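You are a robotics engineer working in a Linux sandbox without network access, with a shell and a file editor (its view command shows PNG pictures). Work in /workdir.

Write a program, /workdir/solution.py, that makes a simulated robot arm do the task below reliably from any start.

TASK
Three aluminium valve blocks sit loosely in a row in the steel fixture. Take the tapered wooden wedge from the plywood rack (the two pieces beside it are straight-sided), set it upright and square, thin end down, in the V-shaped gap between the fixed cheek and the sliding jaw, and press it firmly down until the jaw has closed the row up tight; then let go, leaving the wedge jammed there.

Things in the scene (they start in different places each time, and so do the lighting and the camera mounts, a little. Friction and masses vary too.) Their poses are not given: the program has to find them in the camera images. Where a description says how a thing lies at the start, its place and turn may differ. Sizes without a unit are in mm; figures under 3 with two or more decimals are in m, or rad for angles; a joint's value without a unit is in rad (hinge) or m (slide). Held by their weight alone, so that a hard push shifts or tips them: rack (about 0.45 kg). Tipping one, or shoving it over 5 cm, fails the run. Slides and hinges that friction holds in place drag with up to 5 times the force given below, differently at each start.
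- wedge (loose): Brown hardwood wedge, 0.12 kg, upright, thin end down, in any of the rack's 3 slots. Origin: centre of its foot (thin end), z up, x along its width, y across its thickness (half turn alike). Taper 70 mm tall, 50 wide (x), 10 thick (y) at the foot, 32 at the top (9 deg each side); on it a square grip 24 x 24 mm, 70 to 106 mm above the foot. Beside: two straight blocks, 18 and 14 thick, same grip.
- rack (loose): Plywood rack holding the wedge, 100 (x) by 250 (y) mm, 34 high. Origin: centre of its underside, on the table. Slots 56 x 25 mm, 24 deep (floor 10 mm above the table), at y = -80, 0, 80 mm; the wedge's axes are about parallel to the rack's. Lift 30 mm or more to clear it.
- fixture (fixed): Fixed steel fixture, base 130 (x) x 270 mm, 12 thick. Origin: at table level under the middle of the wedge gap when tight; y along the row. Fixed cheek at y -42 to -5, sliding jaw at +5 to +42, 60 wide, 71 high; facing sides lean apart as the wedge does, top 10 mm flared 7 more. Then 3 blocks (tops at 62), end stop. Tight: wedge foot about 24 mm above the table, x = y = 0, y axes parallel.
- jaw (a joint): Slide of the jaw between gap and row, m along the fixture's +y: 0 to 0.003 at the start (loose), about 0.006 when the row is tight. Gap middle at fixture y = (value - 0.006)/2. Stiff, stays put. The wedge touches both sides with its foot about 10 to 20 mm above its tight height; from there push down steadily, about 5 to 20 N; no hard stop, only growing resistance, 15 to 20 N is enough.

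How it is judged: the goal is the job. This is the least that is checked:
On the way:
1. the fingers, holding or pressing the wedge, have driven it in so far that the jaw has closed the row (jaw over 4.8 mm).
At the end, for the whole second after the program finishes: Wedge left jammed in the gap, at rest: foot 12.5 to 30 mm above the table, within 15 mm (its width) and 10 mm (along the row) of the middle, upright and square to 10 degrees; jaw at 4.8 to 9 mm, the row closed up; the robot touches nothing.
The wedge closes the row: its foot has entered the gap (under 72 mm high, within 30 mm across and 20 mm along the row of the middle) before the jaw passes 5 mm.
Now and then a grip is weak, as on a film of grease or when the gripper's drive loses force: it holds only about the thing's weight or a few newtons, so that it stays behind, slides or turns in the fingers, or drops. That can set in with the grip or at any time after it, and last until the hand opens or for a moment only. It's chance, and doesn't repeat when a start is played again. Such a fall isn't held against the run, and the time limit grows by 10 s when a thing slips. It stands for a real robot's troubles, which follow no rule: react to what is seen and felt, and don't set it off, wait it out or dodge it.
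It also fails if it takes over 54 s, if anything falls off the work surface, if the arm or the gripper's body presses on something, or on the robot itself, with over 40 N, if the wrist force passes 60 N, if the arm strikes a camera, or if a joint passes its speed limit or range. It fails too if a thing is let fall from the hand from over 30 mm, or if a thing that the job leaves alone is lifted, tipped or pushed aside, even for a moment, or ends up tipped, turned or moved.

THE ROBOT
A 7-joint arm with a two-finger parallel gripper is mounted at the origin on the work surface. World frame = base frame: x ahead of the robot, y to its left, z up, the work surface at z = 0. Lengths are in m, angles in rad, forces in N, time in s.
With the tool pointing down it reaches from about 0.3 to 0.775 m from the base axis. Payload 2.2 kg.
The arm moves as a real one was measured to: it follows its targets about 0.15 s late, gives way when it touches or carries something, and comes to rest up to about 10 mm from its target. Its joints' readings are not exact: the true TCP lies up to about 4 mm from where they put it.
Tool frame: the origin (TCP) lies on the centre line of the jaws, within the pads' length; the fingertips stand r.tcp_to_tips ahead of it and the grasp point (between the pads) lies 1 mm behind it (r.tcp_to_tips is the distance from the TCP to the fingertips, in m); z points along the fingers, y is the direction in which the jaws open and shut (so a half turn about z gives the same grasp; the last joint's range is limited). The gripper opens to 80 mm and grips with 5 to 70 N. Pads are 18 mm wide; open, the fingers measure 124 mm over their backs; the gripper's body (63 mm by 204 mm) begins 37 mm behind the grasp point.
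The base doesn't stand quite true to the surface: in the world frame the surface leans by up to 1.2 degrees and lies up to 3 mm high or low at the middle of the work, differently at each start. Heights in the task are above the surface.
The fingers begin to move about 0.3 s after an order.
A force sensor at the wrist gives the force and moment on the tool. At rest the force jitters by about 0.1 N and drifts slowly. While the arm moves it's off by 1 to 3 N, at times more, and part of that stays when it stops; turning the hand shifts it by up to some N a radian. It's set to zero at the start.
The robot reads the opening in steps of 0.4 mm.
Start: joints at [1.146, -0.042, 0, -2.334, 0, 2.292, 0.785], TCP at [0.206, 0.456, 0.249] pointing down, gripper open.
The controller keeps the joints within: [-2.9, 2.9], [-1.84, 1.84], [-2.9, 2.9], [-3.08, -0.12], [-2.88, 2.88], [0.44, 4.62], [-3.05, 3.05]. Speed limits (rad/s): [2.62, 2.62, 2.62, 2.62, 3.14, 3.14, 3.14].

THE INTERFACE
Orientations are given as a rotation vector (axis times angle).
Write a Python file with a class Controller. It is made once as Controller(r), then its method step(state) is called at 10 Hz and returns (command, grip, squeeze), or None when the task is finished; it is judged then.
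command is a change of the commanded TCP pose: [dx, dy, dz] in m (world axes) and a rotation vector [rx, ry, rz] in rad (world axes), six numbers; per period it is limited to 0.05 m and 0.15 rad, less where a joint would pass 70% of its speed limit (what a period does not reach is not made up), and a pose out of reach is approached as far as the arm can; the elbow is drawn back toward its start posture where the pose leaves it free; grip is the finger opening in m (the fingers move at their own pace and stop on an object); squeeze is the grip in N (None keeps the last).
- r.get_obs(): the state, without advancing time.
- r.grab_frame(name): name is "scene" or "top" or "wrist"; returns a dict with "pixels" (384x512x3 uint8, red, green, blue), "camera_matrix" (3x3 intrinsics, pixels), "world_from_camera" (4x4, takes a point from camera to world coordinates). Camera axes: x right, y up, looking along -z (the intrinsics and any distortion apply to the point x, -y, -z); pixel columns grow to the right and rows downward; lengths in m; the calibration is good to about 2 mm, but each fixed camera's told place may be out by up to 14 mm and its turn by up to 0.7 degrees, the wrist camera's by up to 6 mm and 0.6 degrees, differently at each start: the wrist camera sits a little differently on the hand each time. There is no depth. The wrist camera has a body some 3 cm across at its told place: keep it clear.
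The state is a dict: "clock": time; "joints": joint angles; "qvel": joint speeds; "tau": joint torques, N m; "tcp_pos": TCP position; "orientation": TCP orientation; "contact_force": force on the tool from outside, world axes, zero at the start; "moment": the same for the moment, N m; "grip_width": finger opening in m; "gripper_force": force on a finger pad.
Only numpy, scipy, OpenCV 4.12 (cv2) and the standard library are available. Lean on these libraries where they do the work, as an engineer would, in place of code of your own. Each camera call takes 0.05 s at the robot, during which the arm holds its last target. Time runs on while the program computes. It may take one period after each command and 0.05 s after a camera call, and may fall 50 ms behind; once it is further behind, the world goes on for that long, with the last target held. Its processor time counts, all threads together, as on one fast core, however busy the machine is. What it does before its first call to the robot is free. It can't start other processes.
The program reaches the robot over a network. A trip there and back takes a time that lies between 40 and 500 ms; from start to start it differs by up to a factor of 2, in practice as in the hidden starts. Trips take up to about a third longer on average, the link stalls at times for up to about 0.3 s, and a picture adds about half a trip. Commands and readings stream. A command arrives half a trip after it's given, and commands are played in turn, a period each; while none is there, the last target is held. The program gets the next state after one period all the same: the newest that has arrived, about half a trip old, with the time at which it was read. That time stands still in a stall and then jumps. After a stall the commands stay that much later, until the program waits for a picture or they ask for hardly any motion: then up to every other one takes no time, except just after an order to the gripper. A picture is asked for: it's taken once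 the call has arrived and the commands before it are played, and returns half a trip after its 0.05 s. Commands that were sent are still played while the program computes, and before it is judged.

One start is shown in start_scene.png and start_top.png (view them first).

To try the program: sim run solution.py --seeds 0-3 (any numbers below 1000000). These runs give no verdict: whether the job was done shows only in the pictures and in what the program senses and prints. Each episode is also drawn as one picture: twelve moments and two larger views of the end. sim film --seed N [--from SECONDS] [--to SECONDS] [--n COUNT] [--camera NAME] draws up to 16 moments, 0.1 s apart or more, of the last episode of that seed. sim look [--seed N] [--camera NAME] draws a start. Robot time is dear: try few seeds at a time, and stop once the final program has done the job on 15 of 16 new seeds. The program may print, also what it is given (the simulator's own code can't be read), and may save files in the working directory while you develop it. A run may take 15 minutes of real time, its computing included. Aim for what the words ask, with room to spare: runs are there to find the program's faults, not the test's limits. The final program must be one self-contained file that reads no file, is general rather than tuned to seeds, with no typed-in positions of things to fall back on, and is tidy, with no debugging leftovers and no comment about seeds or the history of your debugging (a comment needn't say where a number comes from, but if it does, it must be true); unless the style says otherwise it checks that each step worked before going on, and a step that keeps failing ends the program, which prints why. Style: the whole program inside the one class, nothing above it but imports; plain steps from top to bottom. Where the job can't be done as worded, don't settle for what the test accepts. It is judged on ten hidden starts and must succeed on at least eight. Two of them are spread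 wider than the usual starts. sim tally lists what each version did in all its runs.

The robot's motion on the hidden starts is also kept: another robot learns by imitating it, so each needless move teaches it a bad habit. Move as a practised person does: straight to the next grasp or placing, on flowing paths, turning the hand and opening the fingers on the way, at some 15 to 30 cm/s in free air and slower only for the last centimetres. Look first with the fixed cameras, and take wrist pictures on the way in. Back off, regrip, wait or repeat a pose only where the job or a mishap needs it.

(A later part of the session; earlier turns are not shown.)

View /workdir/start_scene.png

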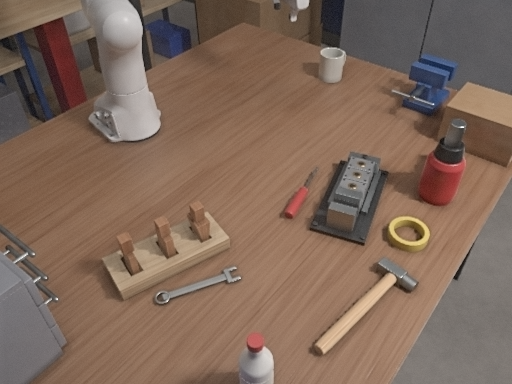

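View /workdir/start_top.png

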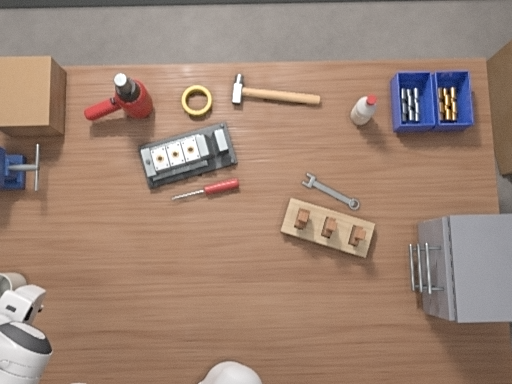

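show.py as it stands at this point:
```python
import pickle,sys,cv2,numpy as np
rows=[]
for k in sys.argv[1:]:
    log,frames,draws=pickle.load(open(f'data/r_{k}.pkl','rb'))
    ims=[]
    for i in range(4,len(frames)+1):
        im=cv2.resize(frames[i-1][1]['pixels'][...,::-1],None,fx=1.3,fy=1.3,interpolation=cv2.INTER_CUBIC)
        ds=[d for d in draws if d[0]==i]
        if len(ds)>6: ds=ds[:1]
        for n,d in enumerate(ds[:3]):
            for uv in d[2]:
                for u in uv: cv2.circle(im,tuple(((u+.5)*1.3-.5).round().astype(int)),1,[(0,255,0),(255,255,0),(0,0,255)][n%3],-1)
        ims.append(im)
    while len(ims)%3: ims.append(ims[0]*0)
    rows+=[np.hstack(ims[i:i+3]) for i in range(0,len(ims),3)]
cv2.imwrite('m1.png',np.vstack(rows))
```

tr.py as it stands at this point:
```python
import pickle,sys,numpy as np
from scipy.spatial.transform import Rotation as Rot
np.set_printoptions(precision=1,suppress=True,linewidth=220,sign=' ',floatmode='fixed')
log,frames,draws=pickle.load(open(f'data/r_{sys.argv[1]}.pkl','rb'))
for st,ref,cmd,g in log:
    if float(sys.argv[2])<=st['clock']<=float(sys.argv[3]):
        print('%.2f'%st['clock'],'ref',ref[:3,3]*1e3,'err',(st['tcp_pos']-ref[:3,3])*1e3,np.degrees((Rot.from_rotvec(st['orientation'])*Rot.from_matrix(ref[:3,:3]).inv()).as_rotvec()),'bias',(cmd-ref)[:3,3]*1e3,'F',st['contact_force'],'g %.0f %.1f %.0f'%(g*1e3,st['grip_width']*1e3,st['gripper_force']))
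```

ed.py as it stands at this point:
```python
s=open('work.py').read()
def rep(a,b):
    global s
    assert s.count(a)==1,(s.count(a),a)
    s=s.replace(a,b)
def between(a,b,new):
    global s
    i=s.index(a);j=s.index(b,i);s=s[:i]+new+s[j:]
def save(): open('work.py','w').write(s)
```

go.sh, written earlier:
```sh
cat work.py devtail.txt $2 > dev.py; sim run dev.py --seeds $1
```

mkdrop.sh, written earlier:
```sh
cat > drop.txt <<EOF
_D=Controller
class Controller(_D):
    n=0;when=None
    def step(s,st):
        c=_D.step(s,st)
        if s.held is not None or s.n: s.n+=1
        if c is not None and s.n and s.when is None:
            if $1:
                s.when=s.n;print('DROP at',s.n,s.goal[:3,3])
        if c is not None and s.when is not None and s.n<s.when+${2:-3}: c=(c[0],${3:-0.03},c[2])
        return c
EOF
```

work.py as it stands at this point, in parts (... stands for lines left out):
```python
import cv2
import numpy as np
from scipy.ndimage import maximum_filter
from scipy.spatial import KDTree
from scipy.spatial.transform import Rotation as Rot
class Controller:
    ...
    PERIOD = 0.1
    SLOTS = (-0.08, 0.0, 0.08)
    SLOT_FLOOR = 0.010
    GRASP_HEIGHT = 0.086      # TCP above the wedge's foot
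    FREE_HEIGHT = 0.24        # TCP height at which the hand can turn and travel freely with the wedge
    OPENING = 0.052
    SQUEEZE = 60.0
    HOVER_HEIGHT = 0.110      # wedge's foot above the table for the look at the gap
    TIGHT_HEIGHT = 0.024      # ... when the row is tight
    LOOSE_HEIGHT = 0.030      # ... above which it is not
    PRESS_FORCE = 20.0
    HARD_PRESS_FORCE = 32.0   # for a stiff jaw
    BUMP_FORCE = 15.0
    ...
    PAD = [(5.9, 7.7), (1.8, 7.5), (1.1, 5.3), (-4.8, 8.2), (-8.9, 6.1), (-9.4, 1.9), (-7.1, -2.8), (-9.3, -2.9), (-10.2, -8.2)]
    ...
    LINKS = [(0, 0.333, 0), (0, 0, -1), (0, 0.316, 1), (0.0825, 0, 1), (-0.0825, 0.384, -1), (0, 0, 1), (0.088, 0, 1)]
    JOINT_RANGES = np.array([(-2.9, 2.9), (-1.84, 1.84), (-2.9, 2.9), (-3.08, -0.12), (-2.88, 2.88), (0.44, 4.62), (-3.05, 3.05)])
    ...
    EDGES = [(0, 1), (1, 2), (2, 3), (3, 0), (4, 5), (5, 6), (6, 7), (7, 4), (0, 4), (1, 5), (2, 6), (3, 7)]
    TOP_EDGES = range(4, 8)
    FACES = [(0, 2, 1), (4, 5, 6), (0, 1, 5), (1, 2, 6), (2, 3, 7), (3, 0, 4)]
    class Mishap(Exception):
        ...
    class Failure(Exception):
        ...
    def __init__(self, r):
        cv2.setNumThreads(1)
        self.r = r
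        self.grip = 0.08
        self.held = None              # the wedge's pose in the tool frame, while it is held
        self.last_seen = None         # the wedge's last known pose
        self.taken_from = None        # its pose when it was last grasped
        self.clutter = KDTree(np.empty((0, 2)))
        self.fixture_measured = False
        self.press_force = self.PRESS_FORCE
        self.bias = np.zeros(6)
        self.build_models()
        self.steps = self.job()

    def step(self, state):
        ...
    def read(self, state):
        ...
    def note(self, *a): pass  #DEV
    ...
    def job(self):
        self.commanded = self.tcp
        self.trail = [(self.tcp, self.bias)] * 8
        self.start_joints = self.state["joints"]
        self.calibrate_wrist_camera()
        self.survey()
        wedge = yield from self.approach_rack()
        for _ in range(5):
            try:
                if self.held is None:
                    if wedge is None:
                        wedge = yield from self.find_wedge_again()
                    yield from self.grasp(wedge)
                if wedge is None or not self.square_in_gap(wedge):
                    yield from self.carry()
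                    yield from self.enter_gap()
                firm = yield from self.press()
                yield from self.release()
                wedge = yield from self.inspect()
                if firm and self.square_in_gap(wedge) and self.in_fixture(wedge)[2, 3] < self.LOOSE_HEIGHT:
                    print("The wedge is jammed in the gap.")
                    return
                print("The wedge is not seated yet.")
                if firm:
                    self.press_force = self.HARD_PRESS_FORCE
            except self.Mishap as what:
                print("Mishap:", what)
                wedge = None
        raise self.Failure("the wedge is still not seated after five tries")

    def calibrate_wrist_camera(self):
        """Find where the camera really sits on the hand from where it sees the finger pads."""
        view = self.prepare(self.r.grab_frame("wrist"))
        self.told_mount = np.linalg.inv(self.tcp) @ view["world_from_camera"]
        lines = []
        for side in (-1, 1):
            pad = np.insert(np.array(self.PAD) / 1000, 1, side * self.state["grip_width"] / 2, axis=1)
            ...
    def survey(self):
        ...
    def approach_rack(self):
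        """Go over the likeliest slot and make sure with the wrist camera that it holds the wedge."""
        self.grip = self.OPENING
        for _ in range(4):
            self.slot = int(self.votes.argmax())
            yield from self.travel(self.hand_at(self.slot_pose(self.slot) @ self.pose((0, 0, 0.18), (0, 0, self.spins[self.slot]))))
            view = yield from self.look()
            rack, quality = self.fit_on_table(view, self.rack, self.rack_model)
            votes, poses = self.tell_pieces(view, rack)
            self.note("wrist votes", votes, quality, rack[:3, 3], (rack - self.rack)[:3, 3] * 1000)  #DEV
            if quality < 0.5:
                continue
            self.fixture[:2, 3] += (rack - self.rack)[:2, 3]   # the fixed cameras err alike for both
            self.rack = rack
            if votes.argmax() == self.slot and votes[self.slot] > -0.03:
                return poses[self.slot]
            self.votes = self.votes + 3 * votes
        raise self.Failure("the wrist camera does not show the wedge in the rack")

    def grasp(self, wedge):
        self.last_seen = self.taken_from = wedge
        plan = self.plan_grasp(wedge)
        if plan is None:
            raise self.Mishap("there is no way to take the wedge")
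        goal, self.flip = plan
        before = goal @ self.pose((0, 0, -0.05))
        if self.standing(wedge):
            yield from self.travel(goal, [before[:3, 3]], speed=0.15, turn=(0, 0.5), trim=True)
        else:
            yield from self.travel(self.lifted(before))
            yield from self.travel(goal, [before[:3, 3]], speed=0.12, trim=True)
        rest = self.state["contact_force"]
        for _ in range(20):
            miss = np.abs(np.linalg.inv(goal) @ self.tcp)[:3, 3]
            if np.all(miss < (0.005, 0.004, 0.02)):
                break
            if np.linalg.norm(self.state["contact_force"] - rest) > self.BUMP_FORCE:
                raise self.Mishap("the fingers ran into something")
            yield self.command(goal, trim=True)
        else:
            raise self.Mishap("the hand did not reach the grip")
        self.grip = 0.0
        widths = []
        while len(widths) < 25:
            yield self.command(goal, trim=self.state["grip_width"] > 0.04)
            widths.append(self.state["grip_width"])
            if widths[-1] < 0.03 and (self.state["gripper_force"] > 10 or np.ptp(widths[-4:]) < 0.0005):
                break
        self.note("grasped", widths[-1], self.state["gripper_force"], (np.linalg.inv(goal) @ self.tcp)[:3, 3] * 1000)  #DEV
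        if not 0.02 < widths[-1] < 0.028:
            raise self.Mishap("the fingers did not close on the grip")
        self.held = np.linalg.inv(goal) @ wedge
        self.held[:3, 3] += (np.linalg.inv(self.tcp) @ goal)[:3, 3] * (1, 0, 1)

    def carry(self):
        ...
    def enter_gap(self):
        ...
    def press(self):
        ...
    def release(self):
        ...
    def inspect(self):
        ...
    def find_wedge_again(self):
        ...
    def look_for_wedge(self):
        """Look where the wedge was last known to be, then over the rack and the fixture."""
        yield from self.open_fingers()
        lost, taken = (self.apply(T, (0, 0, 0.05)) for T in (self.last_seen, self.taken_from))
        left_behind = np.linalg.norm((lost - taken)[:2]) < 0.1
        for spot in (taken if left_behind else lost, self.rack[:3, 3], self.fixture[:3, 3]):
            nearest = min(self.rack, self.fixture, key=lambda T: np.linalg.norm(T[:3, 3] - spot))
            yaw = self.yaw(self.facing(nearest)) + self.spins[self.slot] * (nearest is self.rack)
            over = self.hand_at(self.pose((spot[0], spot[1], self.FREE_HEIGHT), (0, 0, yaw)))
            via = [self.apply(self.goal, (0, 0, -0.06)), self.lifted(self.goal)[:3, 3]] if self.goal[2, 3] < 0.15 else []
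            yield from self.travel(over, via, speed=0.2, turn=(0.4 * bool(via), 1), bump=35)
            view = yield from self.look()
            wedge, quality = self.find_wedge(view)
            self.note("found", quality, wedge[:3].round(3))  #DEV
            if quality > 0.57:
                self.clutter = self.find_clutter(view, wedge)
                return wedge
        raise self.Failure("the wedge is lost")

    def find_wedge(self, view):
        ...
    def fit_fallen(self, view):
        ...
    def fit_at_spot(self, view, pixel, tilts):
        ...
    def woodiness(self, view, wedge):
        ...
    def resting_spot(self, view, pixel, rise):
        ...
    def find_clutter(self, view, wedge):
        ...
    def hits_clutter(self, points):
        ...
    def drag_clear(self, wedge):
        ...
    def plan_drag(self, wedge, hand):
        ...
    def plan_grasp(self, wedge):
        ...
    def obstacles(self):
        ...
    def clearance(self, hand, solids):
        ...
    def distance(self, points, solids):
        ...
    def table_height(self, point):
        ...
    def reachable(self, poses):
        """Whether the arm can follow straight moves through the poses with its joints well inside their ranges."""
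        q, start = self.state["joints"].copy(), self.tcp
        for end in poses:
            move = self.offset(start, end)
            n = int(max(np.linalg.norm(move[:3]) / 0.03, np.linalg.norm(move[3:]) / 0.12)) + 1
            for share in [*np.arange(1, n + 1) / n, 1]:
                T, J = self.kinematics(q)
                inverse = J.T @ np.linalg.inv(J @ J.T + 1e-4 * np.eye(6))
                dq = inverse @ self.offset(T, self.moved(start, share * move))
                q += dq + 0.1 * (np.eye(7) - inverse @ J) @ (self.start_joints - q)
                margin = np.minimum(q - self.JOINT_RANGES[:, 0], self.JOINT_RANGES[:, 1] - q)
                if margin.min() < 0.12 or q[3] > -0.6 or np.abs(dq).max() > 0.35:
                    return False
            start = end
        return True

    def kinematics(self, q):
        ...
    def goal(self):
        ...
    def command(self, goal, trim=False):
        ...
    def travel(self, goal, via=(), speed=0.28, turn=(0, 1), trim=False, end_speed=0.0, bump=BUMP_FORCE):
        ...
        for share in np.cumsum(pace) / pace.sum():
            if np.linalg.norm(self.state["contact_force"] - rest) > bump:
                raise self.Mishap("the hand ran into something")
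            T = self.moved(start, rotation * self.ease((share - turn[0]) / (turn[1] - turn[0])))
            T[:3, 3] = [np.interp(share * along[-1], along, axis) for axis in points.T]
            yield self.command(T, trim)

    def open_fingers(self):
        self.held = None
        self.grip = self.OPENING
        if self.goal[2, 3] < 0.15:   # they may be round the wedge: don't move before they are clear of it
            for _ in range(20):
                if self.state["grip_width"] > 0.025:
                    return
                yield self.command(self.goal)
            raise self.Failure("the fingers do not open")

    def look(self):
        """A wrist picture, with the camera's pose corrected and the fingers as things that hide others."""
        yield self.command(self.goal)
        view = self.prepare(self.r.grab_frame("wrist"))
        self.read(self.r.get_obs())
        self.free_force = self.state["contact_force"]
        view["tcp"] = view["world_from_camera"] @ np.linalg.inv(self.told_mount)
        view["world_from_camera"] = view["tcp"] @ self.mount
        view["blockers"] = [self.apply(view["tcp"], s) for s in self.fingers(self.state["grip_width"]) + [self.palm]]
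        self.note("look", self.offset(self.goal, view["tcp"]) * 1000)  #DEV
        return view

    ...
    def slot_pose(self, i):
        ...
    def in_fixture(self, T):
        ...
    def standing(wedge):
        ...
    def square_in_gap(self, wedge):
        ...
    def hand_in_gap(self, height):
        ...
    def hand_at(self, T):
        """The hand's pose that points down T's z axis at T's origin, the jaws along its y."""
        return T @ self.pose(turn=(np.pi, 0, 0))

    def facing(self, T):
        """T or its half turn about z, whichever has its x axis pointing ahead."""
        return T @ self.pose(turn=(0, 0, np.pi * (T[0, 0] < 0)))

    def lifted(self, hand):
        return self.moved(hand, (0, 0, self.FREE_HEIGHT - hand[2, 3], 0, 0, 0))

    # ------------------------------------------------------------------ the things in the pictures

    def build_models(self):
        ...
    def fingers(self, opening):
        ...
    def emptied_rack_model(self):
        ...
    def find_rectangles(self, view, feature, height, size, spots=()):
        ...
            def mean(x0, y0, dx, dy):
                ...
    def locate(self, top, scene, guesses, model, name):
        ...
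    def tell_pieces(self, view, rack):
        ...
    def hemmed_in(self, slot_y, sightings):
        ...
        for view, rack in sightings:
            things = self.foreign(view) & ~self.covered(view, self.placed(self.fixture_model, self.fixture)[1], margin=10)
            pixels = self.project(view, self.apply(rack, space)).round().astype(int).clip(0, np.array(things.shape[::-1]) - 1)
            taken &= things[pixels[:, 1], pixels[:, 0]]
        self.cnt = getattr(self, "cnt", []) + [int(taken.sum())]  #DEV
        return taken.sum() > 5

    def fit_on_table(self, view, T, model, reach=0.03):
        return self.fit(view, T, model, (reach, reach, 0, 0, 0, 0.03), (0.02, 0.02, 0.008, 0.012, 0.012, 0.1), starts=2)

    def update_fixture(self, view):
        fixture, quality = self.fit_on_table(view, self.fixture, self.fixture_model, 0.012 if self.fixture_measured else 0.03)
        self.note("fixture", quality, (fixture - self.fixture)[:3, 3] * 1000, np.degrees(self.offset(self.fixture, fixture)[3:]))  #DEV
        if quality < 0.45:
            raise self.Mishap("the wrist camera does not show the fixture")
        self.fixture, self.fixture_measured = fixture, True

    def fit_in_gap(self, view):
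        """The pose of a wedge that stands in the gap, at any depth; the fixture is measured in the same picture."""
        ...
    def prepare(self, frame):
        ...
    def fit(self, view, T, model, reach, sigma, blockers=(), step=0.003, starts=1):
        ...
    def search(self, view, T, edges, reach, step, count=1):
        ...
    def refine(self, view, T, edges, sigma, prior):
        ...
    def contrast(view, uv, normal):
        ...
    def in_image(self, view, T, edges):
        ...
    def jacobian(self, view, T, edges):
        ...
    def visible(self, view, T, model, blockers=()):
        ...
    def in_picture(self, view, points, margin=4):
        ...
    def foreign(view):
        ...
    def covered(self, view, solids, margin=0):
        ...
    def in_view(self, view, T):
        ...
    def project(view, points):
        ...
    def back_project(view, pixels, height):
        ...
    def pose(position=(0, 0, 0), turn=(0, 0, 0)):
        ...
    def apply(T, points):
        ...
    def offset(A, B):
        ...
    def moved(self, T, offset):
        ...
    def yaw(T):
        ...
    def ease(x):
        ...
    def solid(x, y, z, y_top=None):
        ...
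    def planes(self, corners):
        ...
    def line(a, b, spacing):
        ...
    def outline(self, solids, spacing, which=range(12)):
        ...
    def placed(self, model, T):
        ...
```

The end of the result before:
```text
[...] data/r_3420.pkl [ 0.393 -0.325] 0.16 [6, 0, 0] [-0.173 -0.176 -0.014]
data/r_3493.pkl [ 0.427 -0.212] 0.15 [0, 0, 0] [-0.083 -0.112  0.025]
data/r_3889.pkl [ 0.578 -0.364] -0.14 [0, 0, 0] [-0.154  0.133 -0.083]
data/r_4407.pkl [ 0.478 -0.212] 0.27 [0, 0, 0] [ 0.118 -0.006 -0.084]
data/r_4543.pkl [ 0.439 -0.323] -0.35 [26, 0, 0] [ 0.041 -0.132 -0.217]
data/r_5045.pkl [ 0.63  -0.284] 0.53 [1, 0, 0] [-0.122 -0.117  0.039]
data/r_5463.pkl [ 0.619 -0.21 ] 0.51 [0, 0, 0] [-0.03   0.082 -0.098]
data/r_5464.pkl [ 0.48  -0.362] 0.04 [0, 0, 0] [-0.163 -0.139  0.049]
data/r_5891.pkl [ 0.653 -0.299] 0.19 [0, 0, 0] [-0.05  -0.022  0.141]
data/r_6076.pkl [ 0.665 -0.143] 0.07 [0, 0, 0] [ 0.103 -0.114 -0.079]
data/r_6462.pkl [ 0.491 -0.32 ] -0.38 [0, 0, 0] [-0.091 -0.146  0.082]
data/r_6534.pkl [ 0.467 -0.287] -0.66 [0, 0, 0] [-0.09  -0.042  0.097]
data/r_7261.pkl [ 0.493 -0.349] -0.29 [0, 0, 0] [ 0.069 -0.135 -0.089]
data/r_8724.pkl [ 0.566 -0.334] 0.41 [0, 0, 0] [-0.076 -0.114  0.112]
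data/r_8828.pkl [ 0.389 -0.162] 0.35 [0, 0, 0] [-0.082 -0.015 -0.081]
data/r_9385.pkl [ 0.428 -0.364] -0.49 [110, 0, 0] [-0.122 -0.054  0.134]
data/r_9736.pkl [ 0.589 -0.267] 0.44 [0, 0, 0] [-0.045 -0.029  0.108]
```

```bash
cd /workdir; F='grep -vE " (mount|look|held\?|spot|rack) |0.0 fixture|0.0 votes|drawn|printed"'
cat > cross.txt <<'E'
_D=Controller
class Controller(_D):
    def hemmed_in(s,*a): return True
E
(bash go.sh 18; bash go.sh 22-23 cross.txt; bash mkdrop.sh "s.n>3 and (s.goal-s.rack)[1,3]>0.5*((s.fixture-s.rack)[1,3])"; bash go.sh 6 drop.txt;  bash mkdrop.sh "s.n>7"; bash go.sh 24-25 drop.txt) | eval $F
```

```text
seed 18: ran (19.2 s, 0.7 s of it while the program computed)
  peaks (forces smoothed over 0.04 s; joint_speed as a share of its limit): {'wrist_N': 26.06, 'joint_speed': 0.41}
    5.8 wrist votes [ 0.061 -0.172 -0.03 ] 0.71 [ 0.432 -0.332  0.002] [-7.318 -9.584  1.833]
    8.5 grasped 0.02 59.80 [-0.08   0.708  2.877]
    11.8 held 0.70 [-0.777 -2.52  -1.439  0.907 -2.694  1.607]
    11.8 fixture 0.73 [1.267 2.551 3.508] [-0.101 -0.67   0.314]
       press n=24 [(68.9, 0.8), (53.1, 0.2), (46.5, 0.3), (38.4, 0.3), (31.1, 1.6), (23.2, 3.8), (18.9, 12.0), (18.7, 17.0)] end [ 0.918 -2.855 18.603] [-5.381  0.253 20.699]
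    17.7 fixture 0.75 [0.037 0.109 0.02 ] [ 0.302 -0.239 -0.027]
    17.7 inspect 0.62 [-0.068 -0.454 23.947] [ 0.255  0.305 -0.096]
    The wedge is jammed in the gap.
    key 4543
1 run
seed 22: ran (19.39 s, 0.74 s of it while the program computed)
  peaks (forces smoothed over 0.04 s; joint_speed as a share of its limit): {'wrist_N': 28.47, 'joint_speed': 0.36}
    6.1 wrist votes [-0.03  -0.112  0.075] 0.74 [ 0.497 -0.354  0.002] [10.905 -2.082  2.003]
    8.8 grasped 0.02 59.83 [-0.28   1.337  0.607]
    12.1 held 0.65 [ 0.186 -2.748 -0.369  4.102  4.046 -0.188]
    12.1 fixture 0.76 [-3.406  3.975 -3.365] [0.175 0.218 0.354]
       press n=22 [(78.3, -0.3), (56.3, -0.4), (48.6, 0.6), (39.9, 2.1), (33.7, 2.6), (26.3, 8.2), (25.6, 14.4), (24.9, 20.9)] end [ 2.671 -2.562 24.933] [-4.203 -1.814 20.945]
    17.8 fixture 0.77 [-0.002 -0.533 -0.227] [0.309 0.155 0.067]
    17.8 inspect 0.67 [ 2.915  0.536 23.799] [-0.195  0.162  0.095]
    The wedge is jammed in the gap.
    key 7110
seed 23: ran (20.02 s, 0.73 s of it while the program computed)
  peaks (forces smoothed over 0.04 s; joint_speed as a share of its limit): {'wrist_N': 32.17, 'joint_speed': 0.36}
    5.9 wrist votes [ 0.057 -0.132 -0.03 ] 0.55 [ 0.51  -0.34  -0.002] [ 2.229 -3.108 -2.11 ]
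    8.6 grasped 0.02 61.30 [-0.894  1.546 -2.913]
    12.2 held 0.70 [ -1.535  -4.896   9.069  59.561 -16.384  -0.195]
    12.2 fixture 0.75 [-0.72   2.117 -0.042] [-0.295 -0.222  0.821]
       press n=22 [(84.7, 0.5), (59.5, -0.8), (49.9, -0.3), (41.8, -0.6), (34.9, 1.7), (26.7, 3.1), (24.9, 14.4), (24.7, 22.7)] end [ 1.192 -0.989 24.714] [-7.32   0.157 22.687]
    18.3 fixture 0.75 [-0.133 -0.791  0.32 ] [ 0.018 -0.233 -0.021]
    18.3 inspect 0.61 [-0.221 -0.334 22.514] [ 0.004  0.729 -0.382]
    The wedge is jammed in the gap.
    key 9381
2 run
seed 6: ran (32.62 s, 2.46 s of it while the program computed)
  peaks (forces smoothed over 0.04 s; joint_speed as a share of its limit): {'wrist_N': 29.32, 'joint_speed': 0.5}
    5.0 wrist votes [-0.03  -0.144  0.141] 0.75 [ 0.428 -0.21   0.004] [1.134 2.246 3.741]
    7.5 grasped 0.02 59.20 [ 0.243 -1.941 -0.48 ]
    DROP at 10 [ 0.414 -0.022  0.198]
    10.0 held 0.35 [  2.318   0.31   21.29   -2.009 -31.795   0.207]
    Mishap: the wedge slipped out of the fingers
    11.5 fixture 0.73 [-0.516  0.653 -0.279] [ 0.286  0.11  -0.107]
    11.5 standing [0.4470999836921692]
    11.5 found 0.66 [[-0.996  0.071 -0.054  0.415]  [-0.089 -0.826  0.557  0.032]  [-0.006  0.559  0.829  0.001]]
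    11.5 plan 4.01 30.43 [ 0.012 -0.069 -0.998] [ 0.03   0.506 -0.862] cam 0.07
    11.5 plan 4.01 30.43 [ 0.012 -0.069 -0.998] [ 0.03   0.506 -0.862] cam 0.07
    19.9 grasped 0.02 59.10 [-0.426 -1.806  0.34 ]
    23.2 held 0.76 [ 0.473 -4.6    2.52  -6.82  -1.175  0.351]
       press n=19 [(67.7, 0.2), (50.2, -0.3), (42.9, 1.4), (37.5, 3.8), (29.7, 7.4), (26.6, 11.3), (25.6, 23.1)] end [ 3.245  2.146 25.571] [-7.317 -5.409 23.126]
    31.1 fixture 0.79 [ 0.389 -0.324 -0.187] [ 0.286 -0.121 -0.023]
    31.1 inspect 0.68 [ 2.72  -0.223 24.547] [-0.565 -1.231  0.174]
    The wedge is jammed in the gap.
    key 3493
1 run
seed 24: ran (40.35 s, 1.04 s of it while the program computed)
  peaks (forces smoothed over 0.04 s; joint_speed as a share of its limit): {'wrist_N': 35.38, 'joint_speed': 0.62}
    5.2 wrist votes [-0.122  0.113 -0.164] 0.73 [ 0.479 -0.257 -0.001] [ 5.108 -8.518 -1.367]
    7.7 grasped 0.02 58.99 [ 0.787 -1.929 -2.201]
    DROP at 8 [ 0.473 -0.237  0.228]
    Mishap: the wedge slipped out of the fingers
    11.3 fixture 0.82 [-0.183  5.46  -2.386] [ 0.009 -0.079  0.273]
    11.3 standing [0.38637641072273254, 0.3474324345588684, 0.33662351965904236, 0.34139442443847656, 0.3099936246871948, 0.0]
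    11.3 found 0.70 [[-0.937  0.07  -0.343  0.466]  [-0.35  -0.166  0.922 -0.127]  [ 0.008  0.984  0.18   0.003]]
    11.3 plan 19.64 60.01 [ 0.111 -0.317 -0.942] [-0.009  0.866 -0.5  ] cam 0.34
    11.3 plan 19.64 60.01 [ 0.111 -0.317 -0.942] [-0.009  0.866 -0.5  ] cam 0.34
    16.8 grasped 0.02 59.72 [ 2.199  0.287 -1.629]
    Mishap: the wedge slipped out of the fingers
    19.6 fixture 0.82 [ 0.063 -0.438 -0.127] [-0.015 -0.102 -0.051]
    19.6 standing [0.0]
    19.6 found 0.69 [[-0.945  0.055 -0.321  0.477]  [-0.326 -0.154  0.933 -0.123]  [ 0.002  0.987  0.164  0.004]]
    19.6 plan 20.59 59.99 [ 0.112 -0.333 -0.936] [-0.008  0.866 -0.5  ] cam 0.35
    19.6 plan 20.59 59.99 [ 0.112 -0.333 -0.936] [-0.008  0.866 -0.5  ] cam 0.35
    25.5 grasped 0.02 59.96 [ 2.235 -0.64  -0.383]
    30.3 held 0.83 [ 0.464 -0.852 -2.145 22.368 -2.555 -0.718]
       press n=24 [(67.7, 0.2), (50.4, 0.2), (44.4, 0.8), (35.9, 1.6), (32.6, 8.8), (31.0, 16.5), (30.3, 25.0), (30.2, 30.6)] end [ 1.615 -0.84  30.148] [-5.309 -4.273 32.719]
    38.8 fixture 0.78 [ 1.162 -2.129  4.715] [ 1.081 -0.826 -0.13 ]
    38.8 inspect 0.72 [-2.596 -0.976 20.2  ] [ 0.068 -0.17  -0.483]
    The wedge is jammed in the gap.
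    key 1565
seed 25: ran (23.29 s, 7.22 s of it while the program computed)
  peaks (forces smoothed over 0.04 s; joint_speed as a share of its limit): {'wrist_N': 4.18, 'joint_speed': 0.27}
    4.8 wrist votes [-0.133  0.139 -0.11 ] 0.71 [ 0.42  -0.212  0.005] [6.333 1.895 4.984]
    7.2 grasped 0.02 58.94 [-0.691 -2.2   -0.989]
    DROP at 8 [ 0.42  -0.194  0.23 ]
    Mishap: the wedge slipped out of the fingers
    10.9 fixture 0.80 [-0.673  4.016  0.739] [-0.126  0.069 -0.298]
    10.9 standing [0.37390390038490295, 0.3525807559490204, 0.36997106671333313, 0.3501262366771698, 0.3469716012477875, 0.430075079202652]
    10.9 found 0.49 [[-0.961 -0.254  0.113  0.453]  [ 0.278 -0.885  0.373 -0.147]  [ 0.006  0.39   0.921  0.042]]
    14.8 standing [0.36594343185424805, 0.4052096903324127, 0.3538535237312317, 0.342575341463089, 0.2888951599597931]
    14.8 found 0.53 [[-0.009 -0.969 -0.246  0.572]  [-0.023 -0.245  0.969 -0.177]  [-1.     0.014 -0.02   0.027]]
    19.8 fixture 0.78 [-0.127  0.711 -1.376] [0.581 0.249 0.044]
    19.8 standing [0.43531641364097595]
    19.8 found 0.52 [[ 0.114 -0.993 -0.015  0.548]  [ 0.335  0.024  0.942 -0.166]  [-0.935 -0.112  0.335  0.032]]
    Giving up: the wedge is lost
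    key 1785
2 run
```

```bash
cd /workdir; python3 show.py 4543 9381 1785; python3 tr.py 1565 15.8 18.6; sim film --seed 25 --from 8 --to 12 --n 8
```

View /workdir/m1.png

```text
15.81 ref [436.2 -47.3  18.0] err [-3.9 -2.3  1.7] [-1.3 -0.4  0.5] bias [ 2.2 -2.6 -0.4] F [ 1.6  0.9  0.1] g 52 52.2 0
15.91 ref [436.2 -47.3  18.0] err [-3.0 -2.8  2.2] [-1.4 -0.5  0.5] bias [ 2.9 -1.8 -0.6] F [ 1.2  0.1 -0.1] g 0 52.2 0
16.01 ref [436.2 -47.3  18.0] err [-2.7 -3.5  2.6] [-1.4 -0.6  0.5] bias [ 3.4 -0.9 -1.2] F [ 1.1  0.3 -0.1] g 0 52.2 0
16.12 ref [436.2 -47.3  18.0] err [-2.5 -3.8  2.8] [-1.4 -0.7  0.4] bias [ 3.7 -0.3 -1.8] F [ 1.0  0.3 -0.1] g 0 52.2 0
16.21 ref [436.2 -47.3  18.0] err [-2.3 -3.6  2.9] [-1.4 -0.7  0.3] bias [ 3.8  0.0 -2.3] F [ 1.0  0.4 -0.2] g 0 52.2 0
16.31 ref [436.2 -47.3  18.0] err [-1.9 -3.2  3.0] [-1.3 -0.8 -0.0] bias [ 3.9  0.2 -2.6] F [ 0.9  0.7 -0.3] g 0 52.2 0
16.42 ref [436.2 -47.3  18.0] err [-1.1 -3.1  3.3] [-1.0 -0.9 -0.5] bias [ 3.9  0.4 -2.8] F [ 1.4  0.6 -0.2] g 0 52.2 0
16.52 ref [436.2 -47.3  18.0] err [-0.4 -3.0  3.5] [-0.9 -1.0 -0.8] bias [ 3.9  0.6 -3.1] F [ 1.2  0.3  0.0] g 0 50.3 0
16.61 ref [436.2 -47.3  18.0] err [ 0.1 -2.5  3.3] [-0.7 -0.9 -0.9] bias [ 3.8  0.9 -3.4] F [ 1.3 -0.0 -0.0] g 0 42.7 0
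16.71 ref [436.2 -47.3  18.0] err [ 0.2 -1.9  2.8] [-0.6 -0.8 -0.9] bias [ 3.8  0.9 -3.4] F [ 1.3  0.5  0.2] g 0 32.9 0
16.81 ref [436.2 -47.3  18.6] err [ 0.3 -1.5  1.7] [-0.5 -0.7 -0.9] bias [ 3.8  0.9 -3.4] F [-0.1  0.8  4.5] g 0 23.8 60
16.90 ref [436.2 -47.3  23.1] err [ 0.6 -1.6 -2.7] [-0.4 -0.7 -0.9] bias [ 3.8  0.9 -3.4] F [ 0.7  0.2  0.6] g 0 23.8 60
16.99 ref [436.2 -47.3  33.8] err [  0.9  -1.6 -13.4] [-0.4 -0.6 -0.8] bias [ 3.8  0.9 -3.4] F [ 1.1 -0.3  0.6] g 0 23.8 45
17.11 ref [436.2 -47.3  51.5] err [  1.0  -1.5 -31.5] [-0.3 -0.5 -0.7] bias [ 3.8  0.9 -3.4] F [ 1.1  0.4 -0.1] g 0 23.8 3
17.20 ref [436.2 -47.3  75.1] err [  1.0  -1.4 -55.6] [-0.2 -0.4 -0.7] bias [ 3.8  0.9 -3.4] F [ 1.4  0.4 -0.1] g 0 23.8 2
17.28 ref [436.2 -47.3 101.9] err [  1.0  -1.2 -82.7] [-0.2 -0.4 -0.7] bias [ 3.8  0.9 -3.4] F [ 0.6  0.1 -0.2] g 0 23.8 2
17.39 ref [436.2 -47.3 129.0] err [   1.7   -1.1 -109.6] [-0.1 -0.3 -0.6] bias [ 3.8  0.9 -3.4] F [ 0.6  0.5 -1.0] g 0 23.8 2
17.52 ref [436.2 -47.3 156.1] err [   5.4   -0.8 -132.5] [ 0.2 -0.5 -0.5] bias [ 3.8  0.9 -3.4] F [ 1.0 -0.0 -1.5] g 0 23.8 2
17.60 ref [436.2 -47.3 182.9] err [  10.4    0.6 -150.0] [ 0.5 -1.1 -0.2] bias [ 3.8  0.9 -3.4] F [ 1.2  0.0 -2.6] g 0 23.8 2
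17.72 ref [436.2 -47.4 183.1] err [  16.9    1.9 -126.6] [ 0.4 -1.6 -0.1] bias [ 3.8  0.9 -3.4] F [ 1.9  0.9 -1.2] g 52 11.7 0
17.80 ref [436.5 -48.2 184.5] err [  19.9    2.9 -104.8] [ 0.2 -1.9 -0.2] bias [ 3.8  0.9 -3.4] F [ 2.3  1.1 -0.9] g 52 2.3 0
17.92 ref [437.2 -50.1 187.6] err [ 20.5   4.1 -71.8] [-0.1 -2.3 -0.9] bias [ 3.8  0.9 -3.4] F [ 2.6 -1.4  1.3] g 52 0.4 0
18.01 ref [438.3 -53.0 192.6] err [ 18.1   6.6 -48.8] [-1.0 -3.0 -2.9] bias [ 3.8  0.9 -3.4] F [ 1.9  1.6  0.3] g 52 0.4 0
18.12 ref [439.6 -56.5 198.8] err [ 13.8  10.5 -25.8] [-2.7 -4.2 -6.7] bias [ 3.8  0.9 -3.4] F [ 0.6  1.3  2.7] g 52 0.4 0
18.21 ref [441.0 -60.2 205.1] err [  6.9  14.9 -20.8] [ -4.8  -5.8 -11.5] bias [ 3.8  0.9 -3.4] F [ 0.2  1.8  1.6] g 52 0.4 0
18.27 ref [442.4 -63.9 211.5] err [  1.8  18.7 -26.4] [ -7.2  -7.4 -16.9] bias [ 3.8  0.9 -3.4] F [ 0.6  1.2  0.2] g 52 0.4 0
18.42 ref [443.7 -67.6 217.8] err [ -2.5  20.2 -34.4] [ -9.6  -8.5 -21.8] bias [ 3.8  0.9 -3.4] F [ 0.6  1.1 -0.1] g 52 10.6 0
18.52 ref [445.1 -71.3 224.1] err [ -2.9  20.7 -39.4] [-11.3  -9.3 -25.3] bias [ 3.8  0.9 -3.4] F [ 1.4  0.8  0.2] g 52 20.4 0
picture: /workdir/pics/part_2_25.png
```

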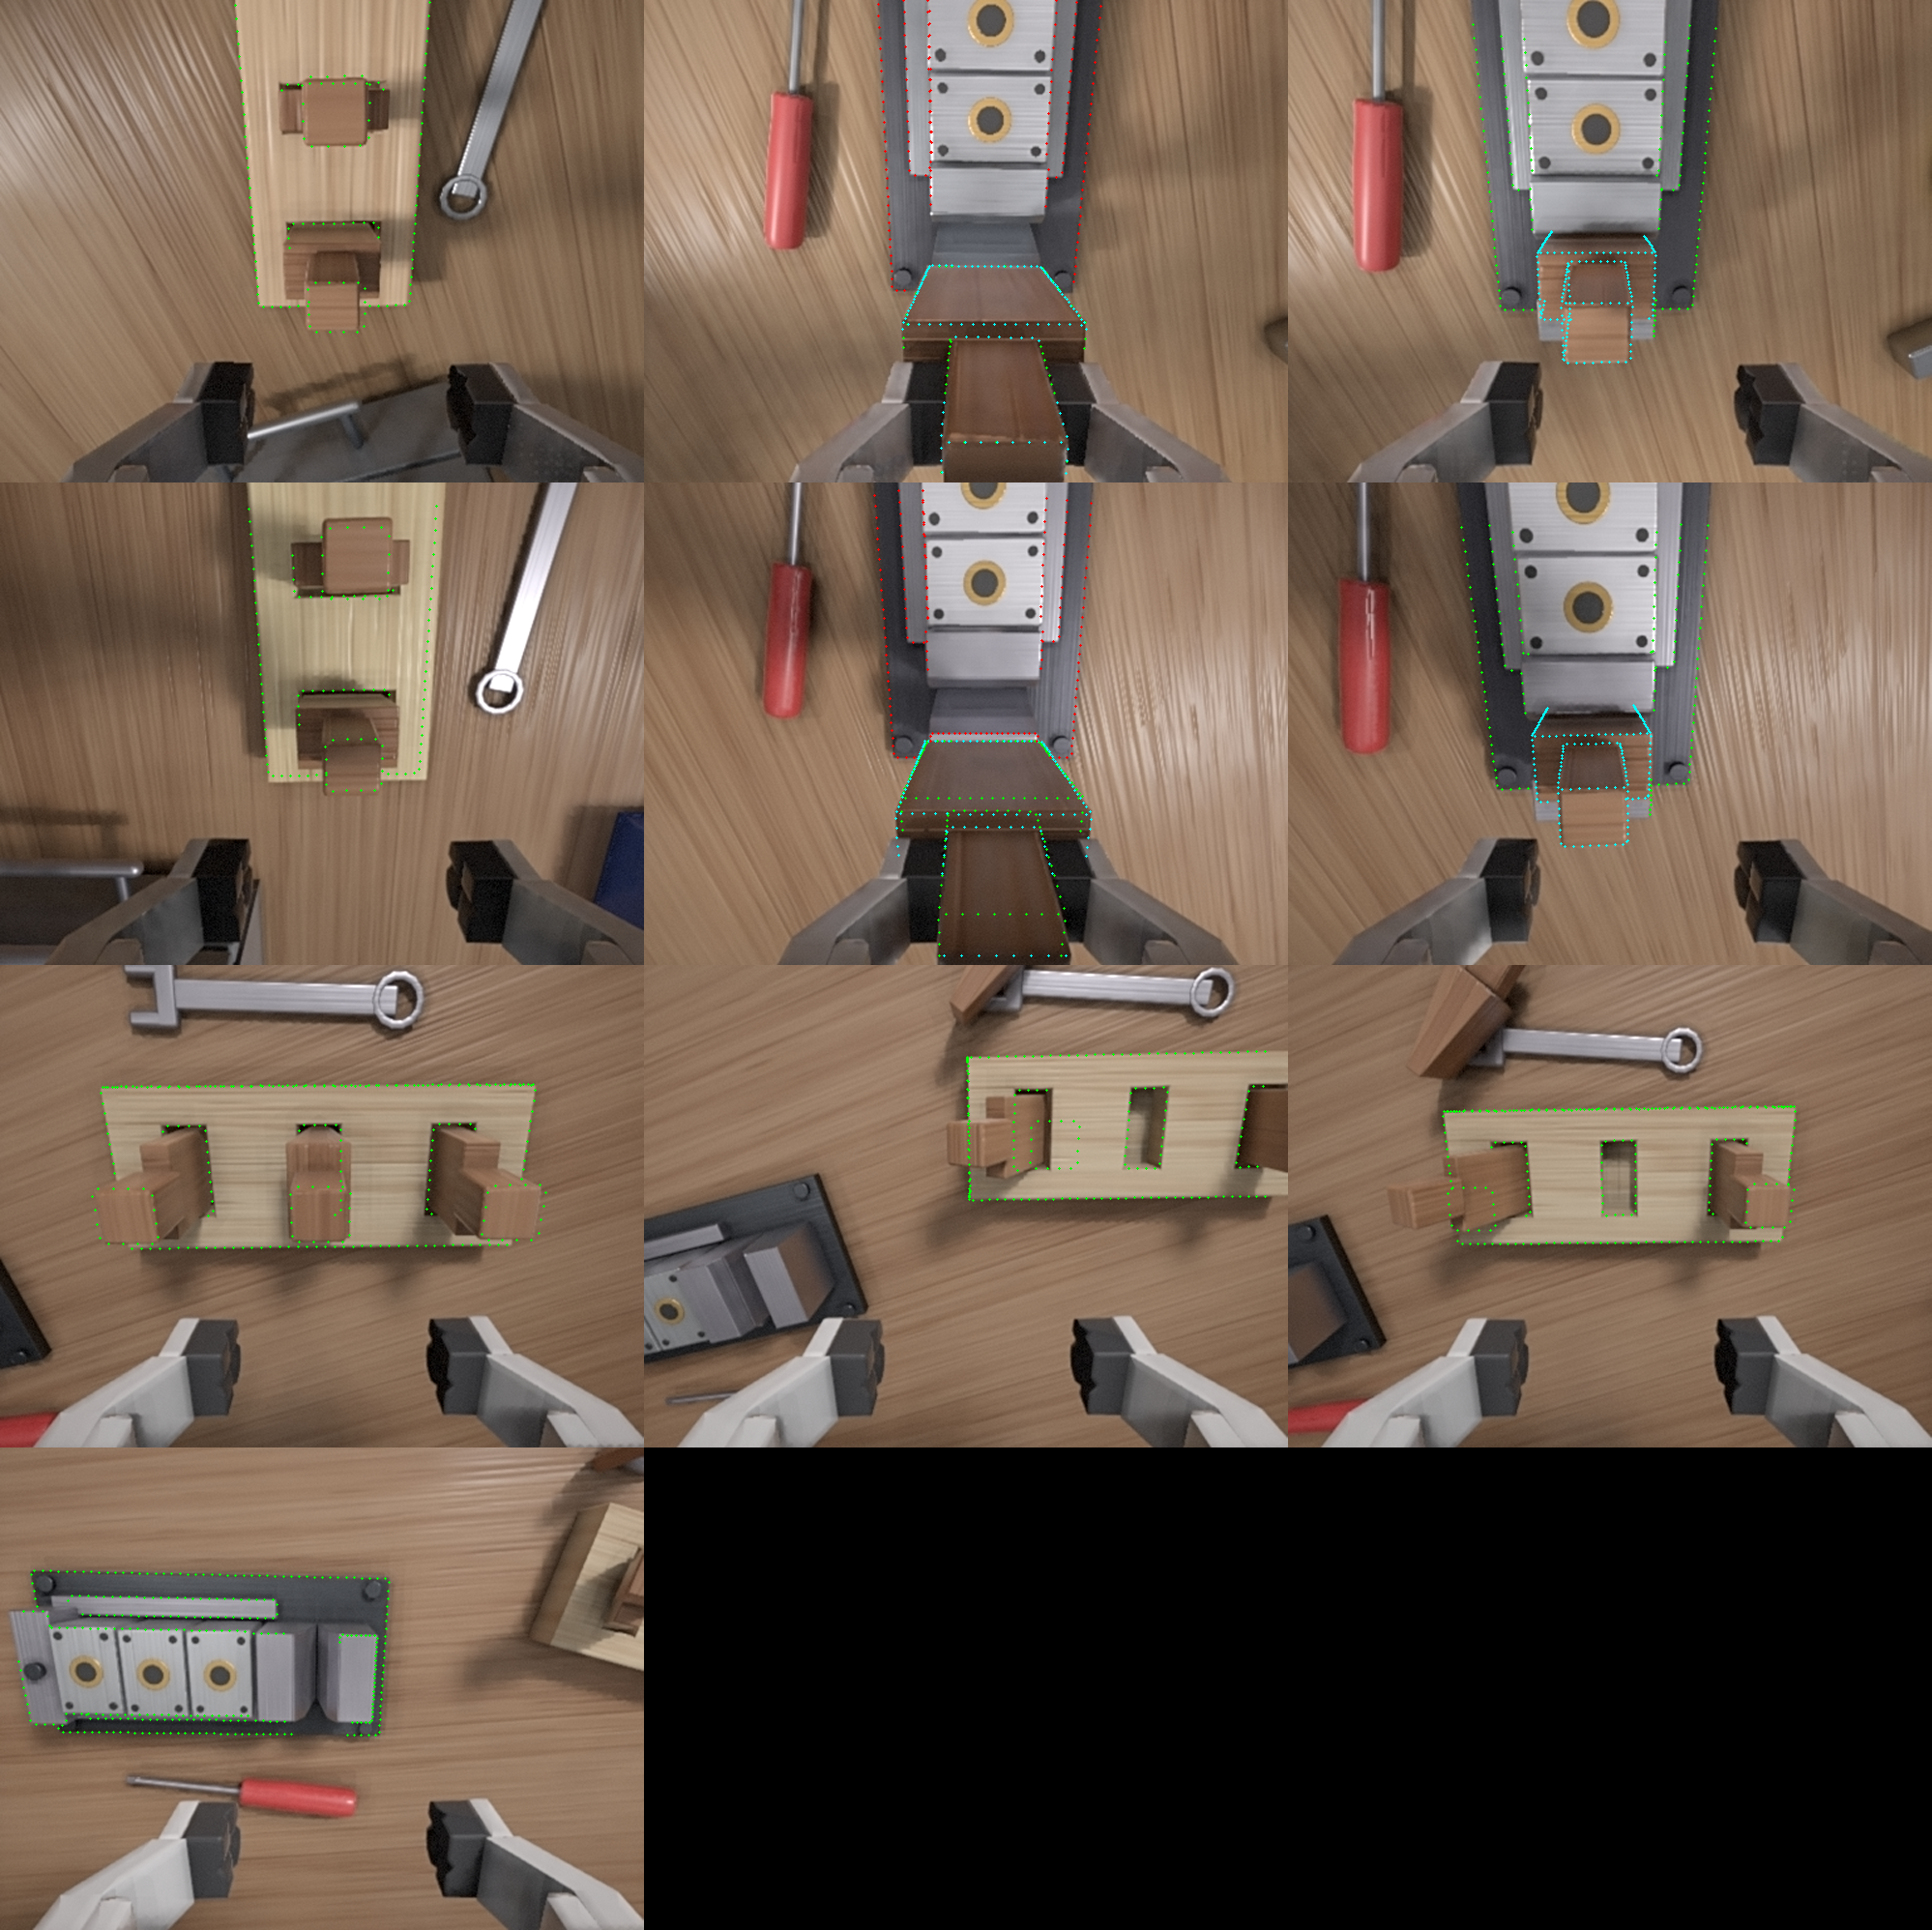

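```bash
cd /workdir; python3 - <<'E'
from ed import *
between("    def fit_on_table(","    def update_fixture(",'''    def fit_on_table(self, view, T, model, reach=0.03):
        """Fit the rack or the fixture in a wrist picture: first across the table, then in height too."""
        guesses = self.search(view, T, self.visible(view, T, model), (reach, reach, 0, 0, 0, 0.03), 0.003, count=2)
        fits = [self.fit(view, P, model, (0.006, 0.006, 0.012, 0, 0, 0), (0.02, 0.02, 0.01, 0.012, 0.012, 0.1), step=0.002) for P, _ in guesses]
        return max(fits, key=lambda fit: fit[1], default=(T, 0.0))

''')
between("        wedge = yield from self.approach_rack()","                if wedge is None or not",'''        wedge = None
        for _ in range(5):
            try:
                if self.held is None:
                    if self.last_seen is None:
                        wedge = yield from self.approach_rack()
                    elif wedge is None:
                        wedge = yield from self.find_wedge_again()
                    yield from self.grasp(wedge)
''')
between('''                if firm and self.square''','''                print("The wedge is not seated''','''                height = self.in_fixture(wedge)[2, 3]
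                if firm and self.square_in_gap(wedge) and height < self.LOOSE_HEIGHT:
                    print(f"The wedge is jammed in the gap, its foot {1000 * height:.0f} mm above the table.")
                    return
''')
between('''        self.grip = 0.0
        widths = []''','''        self.held = np.linalg.inv(goal) @ wedge''','''        yield from self.close_fingers()
        if self.state["gripper_force"] < 10:
            print("The grip is weak: gripping again.")
            yield from self.open_fingers()
            yield from self.close_fingers()
        self.note("grasped", self.state["grip_width"], self.state["gripper_force"], (np.linalg.inv(goal) @ self.tcp)[:3, 3] * 1000)  #DEV
''')
rep('''    def open_fingers(self):''','''    def close_fingers(self):
        self.grip = 0.0
        widths = [self.state["grip_width"]]
        for _ in range(25):
            yield self.command(self.goal, trim=widths[-1] > 0.04)
            widths.append(self.state["grip_width"])
            stopped = len(widths) > 8 and np.ptp(widths[-5:]) < 0.0005
            if widths[-1] < 0.028 and (self.state["gripper_force"] > 10 or stopped):
                break
        if not 0.02 < widths[-1] < 0.028:
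            raise self.Mishap("the fingers did not close on the grip")

    def open_fingers(self):''')
rep('''self.state["grip_width"] > 0.025:''','''self.state["grip_width"] > 0.0255:''')
rep('''        for spot in (taken if left_behind else lost, self.rack[:3, 3], self.fixture[:3, 3]):
''','''        further_out = lost * min(1.3, 0.72 / np.linalg.norm(lost[:2]))
        for spot in (taken if left_behind else lost, further_out, self.rack[:3, 3], self.fixture[:3, 3]):
''')
rep("was last known to be, then over","was last known to be, further out, then over")
rep("np.abs(dq).max() > 0.35","np.abs(dq).max() > 0.27")
rep('''        self.free_force = self.state["contact_force"]
''','''        self.free_force = self.state["contact_force"]
        if np.linalg.norm(self.offset(self.goal, self.tcp)[:3]) > 0.03:   # the controller has cut commands short
            self.commanded, self.bias = self.tcp, np.zeros(6)
''')
rep('''            yield from self.travel(self.hand_at(self.slot_pose(self.slot) @ self.pose((0, 0, 0.18), (0, 0, self.spins[self.slot]))))
''','''            over = self.hand_at(self.slot_pose(self.slot) @ self.pose((0, 0, 0.18), (0, 0, self.spins[self.slot])))
            yield from self.travel(over, self.round_base(over))
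''')
rep('''    def lifted(self''','''    def round_base(self, hand):
        """A via point, if the straight way to this pose passes too near the arm's base."""
        line = np.linspace(self.goal[:3, 3], hand[:3, 3], 11)[2:-2]
        radii = np.linalg.norm(line[:, :2], axis=1)
        scale = 0.34 / radii.min()
        return [line[radii.argmin()] * (scale, scale, 1)] if radii.min() < 0.31 else []

    def lifted(self''')
save()
E
cat > off3.py <<'E'
import pickle,glob,time,sys
exec(open('work.py').read())
np.set_printoptions(precision=3,suppress=True)
class Fake:
    tcp_to_tips=0.008
    def __init__(s,fr): s.fr=list(fr)
    def grab_frame(s,n): f=s.fr.pop(0);s.o=f[2];return f[1]
    def get_obs(s): return s.o
for F in sorted(glob.glob('data/r_*')):
    log,fr,_=pickle.load(open(F,'rb'));c=Controller(Fake(fr));c.step(log[0][0]);c.slot=c.votes.argmax()
    g=c.look();next(g)
    try: next(g)
    except StopIteration as e: v=e.value
    t=time.process_time();R,q=c.fit_on_table(v,c.rack,c.rack_model);votes,P=c.tell_pieces(v,R)
    print(F,round(q,2),((R-c.rack)[:3,3]*1e3).round(1),np.degrees(c.offset(c.rack,R)[3:]).round(1),votes,((np.linalg.inv(R)@P[c.slot])[:3,3]*1e3).round(1),round(time.process_time()-t,2),'q4',min(l[0]['joints'][3] for l in log).round(2))
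E
python3 off3.py; python3 offc.py | grep -E "data| q |FAIL"
```

```text
data/r_0170.pkl 0.72 [-4.6 -5.   5.3] [-0.1  0.7  0.1] [ 0.109 -0.12  -0.03 ] [  0.3 -79.5   9.9] 0.24 q4 -2.65
data/r_0805.pkl 0.66 [  2.4 -13.2   1.9] [-0.   0.3 -1. ] [-0.03  -0.149  0.125] [-0.6 80.1  9.8] 0.23 q4 -2.62
data/r_1251.pkl 0.73 [ 1.4 -4.2  3.2] [ 0.4 -0.1 -0. ] [ 0.099 -0.126 -0.03 ] [ -0.4 -80.4   9.7] 0.23 q4 -2.77
data/r_1252.pkl 0.75 [12.5  4.  -2.7] [-0.6  0.3  0.1] [-0.134  0.134 -0.165] [-0.9  0.4  9.9] 0.27 q4 -2.96
data/r_1565.pkl 0.72 [ 5.1 -8.5 -1.4] [ 0.5 -0.4 -0. ] [-0.122  0.11  -0.16 ] [-0.3 -1.2  9.6] 0.25 q4 -2.79
data/r_1643.pkl 0.75 [  0.4 -10.3   1.7] [-0.   0.5  0.8] [ 0.124 -0.144 -0.03 ] [ -0.6 -80.1  10.1] 0.24 q4 -2.75
data/r_1785.pkl 0.71 [6.3 1.9 5. ] [ 0.3  0.9 -0.5] [-0.136  0.139 -0.109] [-1.6  0.7 10. ] 0.25 q4 -2.86
data/r_2771.pkl 0.71 [-1.1 -8.7  2.6] [0.1 0.6 0.4] [-0.193  0.099 -0.119] [-0.4  1.  10. ] 0.26 q4 -2.67
data/r_3420.pkl 0.74 [-0.9 -9.6 -3.3] [ 0.2 -0.3 -0.6] [-0.03  -0.179  0.089] [-1.1 79.1 10.1] 0.24 q4 -2.92
data/r_3493.pkl 0.75 [1.2 2.3 3.8] [ 0.3  0.5 -0.3] [-0.03  -0.156  0.141] [ 0.6 79.6  9.8] 0.21 q4 -2.82
data/r_3889.pkl 0.7 [-7.2 -8.9  6.4] [-0.3  1.1  0.4] [-0.175  0.111 -0.124] [-0.4  0.9  9.9] 0.27 q4 -2.72
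data/r_4407.pkl 0.74 [ 5.9 -8.5  0.4] [-0.   0.3  0.4] [ 0.084 -0.118 -0.03 ] [  0.5 -80.5   9.6] 0.27 q4 -2.78
data/r_4543.pkl 0.72 [-7.3 -9.6  1.8] [ 0.1 -0.7  0.2] [ 0.06  -0.172 -0.03 ] [ -1.4 -79.6   9.3] 0.2 q4 -2.92
data/r_5045.pkl 0.68 [-1.8 -2.3 -4.1] [ 0.3  0.2 -0. ] [-0.03  -0.202  0.103] [ 0.  79.2  9.8] 0.25 q4 -2.64
data/r_5463.pkl 0.6 [-5.8 -6.5  0.2] [0.  0.2 0.3] [-0.16  0.1  -0.14] [-0.4 -0.3 10. ] 0.26 q4 -2.6
data/r_5464.pkl 0.77 [0.3 1.6 6.8] [-0.4  0.9  0.2] [-0.03  -0.151  0.073] [-0.5 79.8  9.6] 0.24 q4 -2.8
data/r_5891.pkl 0.71 [-1.2  6.5  0.8] [ 0.  -0.4  0.3] [-0.03  -0.175  0.139] [-1.1 79.   9.9] 0.26 q4 -2.59
data/r_6076.pkl 0.7 [10.9 -6.9  4.2] [0.1 0.1 0.6] [ 0.145 -0.193 -0.03 ] [  0.3 -79.3   9.9] 0.26 q4 -2.57
data/r_6462.pkl 0.72 [-9.1  8.8  1.8] [-0.1  0.4  0.4] [-0.03  -0.167  0.112] [ 0.1 79.3 10.1] 0.25 q4 -2.73
data/r_6534.pkl 0.78 [-1.9 -6.4 -1. ] [0.6 0.4 0.1] [-0.03  -0.164  0.166] [-0.5 79.6 10. ] 0.26 q4 -2.73
data/r_7110.pkl 0.74 [10.9 -2.1  1.9] [-0.3  0.   0.8] [-0.03  -0.114  0.075] [-0.  79.6  9.4] 0.25 q4 -2.79
data/r_7261.pkl 0.71 [-3.2  6.   5.8] [-0.3  0.4  0.1] [ 0.158 -0.17  -0.03 ] [ -0.9 -79.8  10.1] 0.25 q4 -2.86
data/r_8724.pkl 0.72 [-0.2 -9.9  1.3] [-0.2  1.  -0. ] [-0.03  -0.154  0.132] [ 0.  79.4  9.8] 0.25 q4 -2.72
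data/r_8828.pkl 0.73 [ 3.5 -4.6  3.1] [0.4 0.5 0.7] [-0.12  0.05 -0.14] [-0.5 -0.5  9.7] 0.28 q4 -2.87
data/r_9381.pkl 0.69 [ 3.9 -2.2  8.3] [-0.7  0.2  0.6] [ 0.097 -0.154 -0.03 ] [ -2.8 -78.9   9.5] 0.21 q4 -2.81
data/r_9385.pkl 0.78 [10.3 -5.2  2.5] [-0.1 -0.3  0.7] [-0.03  -0.157  0.067] [-0.6 79.2  9.5] 0.26 q4 -2.82
data/r_9736.pkl 0.77 [ 0.4  2.6 -3.1] [0.6 0.6 0.6] [-0.03  -0.133  0.09 ] [-1.1 79.3  9.9] 0.23 q4 -2.66
data/c_2771_20217.pkl
  q 0.67 [0.62  0.019 0.002] [0.954 0.275 0.122] last [0.626 0.092 0.116] cpu 0.8
data/c_3493_20224.pkl
  q 0.71 [0.389 0.019 0.01 ] [-0.753  0.63   0.188] last [0.41  0.098 0.108] cpu 0.8
data/c_6462_20260.pkl
  q 0.65 [0.515 0.006 0.004] [-0.267  0.947  0.181] last [0.51  0.072 0.108] cpu 1.4
data/c_1251_20265.pkl
  q 0.7 [0.546 0.021 0.079] [0.235 0.956 0.175] last [0.544 0.011 0.123] cpu 0.7
data/c_3493_20526.pkl
  q 0.64 [0.416 0.034 0.005] [-0.05   0.547  0.836] last [0.411 0.099 0.108] cpu 5.1
data/c_2771_20635.pkl
  q 0.68 [0.641 0.046 0.011] [0.92  0.327 0.217] last [0.626 0.092 0.116] cpu 5.4
data/c_1643_20700.pkl
  q 0.61 [ 0.568 -0.422  0.011] [ 0.009 -0.014  1.   ] last [ 0.595 -0.335  0.141] cpu 0.2
data/c_1252_20798.pkl
  q 0.68 [ 0.353 -0.138  0.026] [-0.998 -0.061 -0.03 ] last [ 0.447 -0.099  0.146] cpu 0.6
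data/c_5463_20857.pkl
  q 0.67 [0.516 0.159 0.02 ] [-0.012 -0.015  1.   ] last [0.514 0.154 0.059] cpu 0.4
data/c_3493_21428.pkl
  q 0.66 [0.415 0.032 0.001] [-0.054  0.557  0.829] last [0.41  0.097 0.108] cpu 5.6
data/c_1785_21493.pkl
  q 0.48 [ 0.452 -0.149  0.041] [0.099 0.402 0.91 ] last [ 0.424 -0.087  0.136] cpu 9.3
data/c_1565_21521.pkl
  q 0.71 [ 0.466 -0.127  0.002] [-0.344  0.922  0.179] last [ 0.458 -0.104  0.127] cpu 0.7
```

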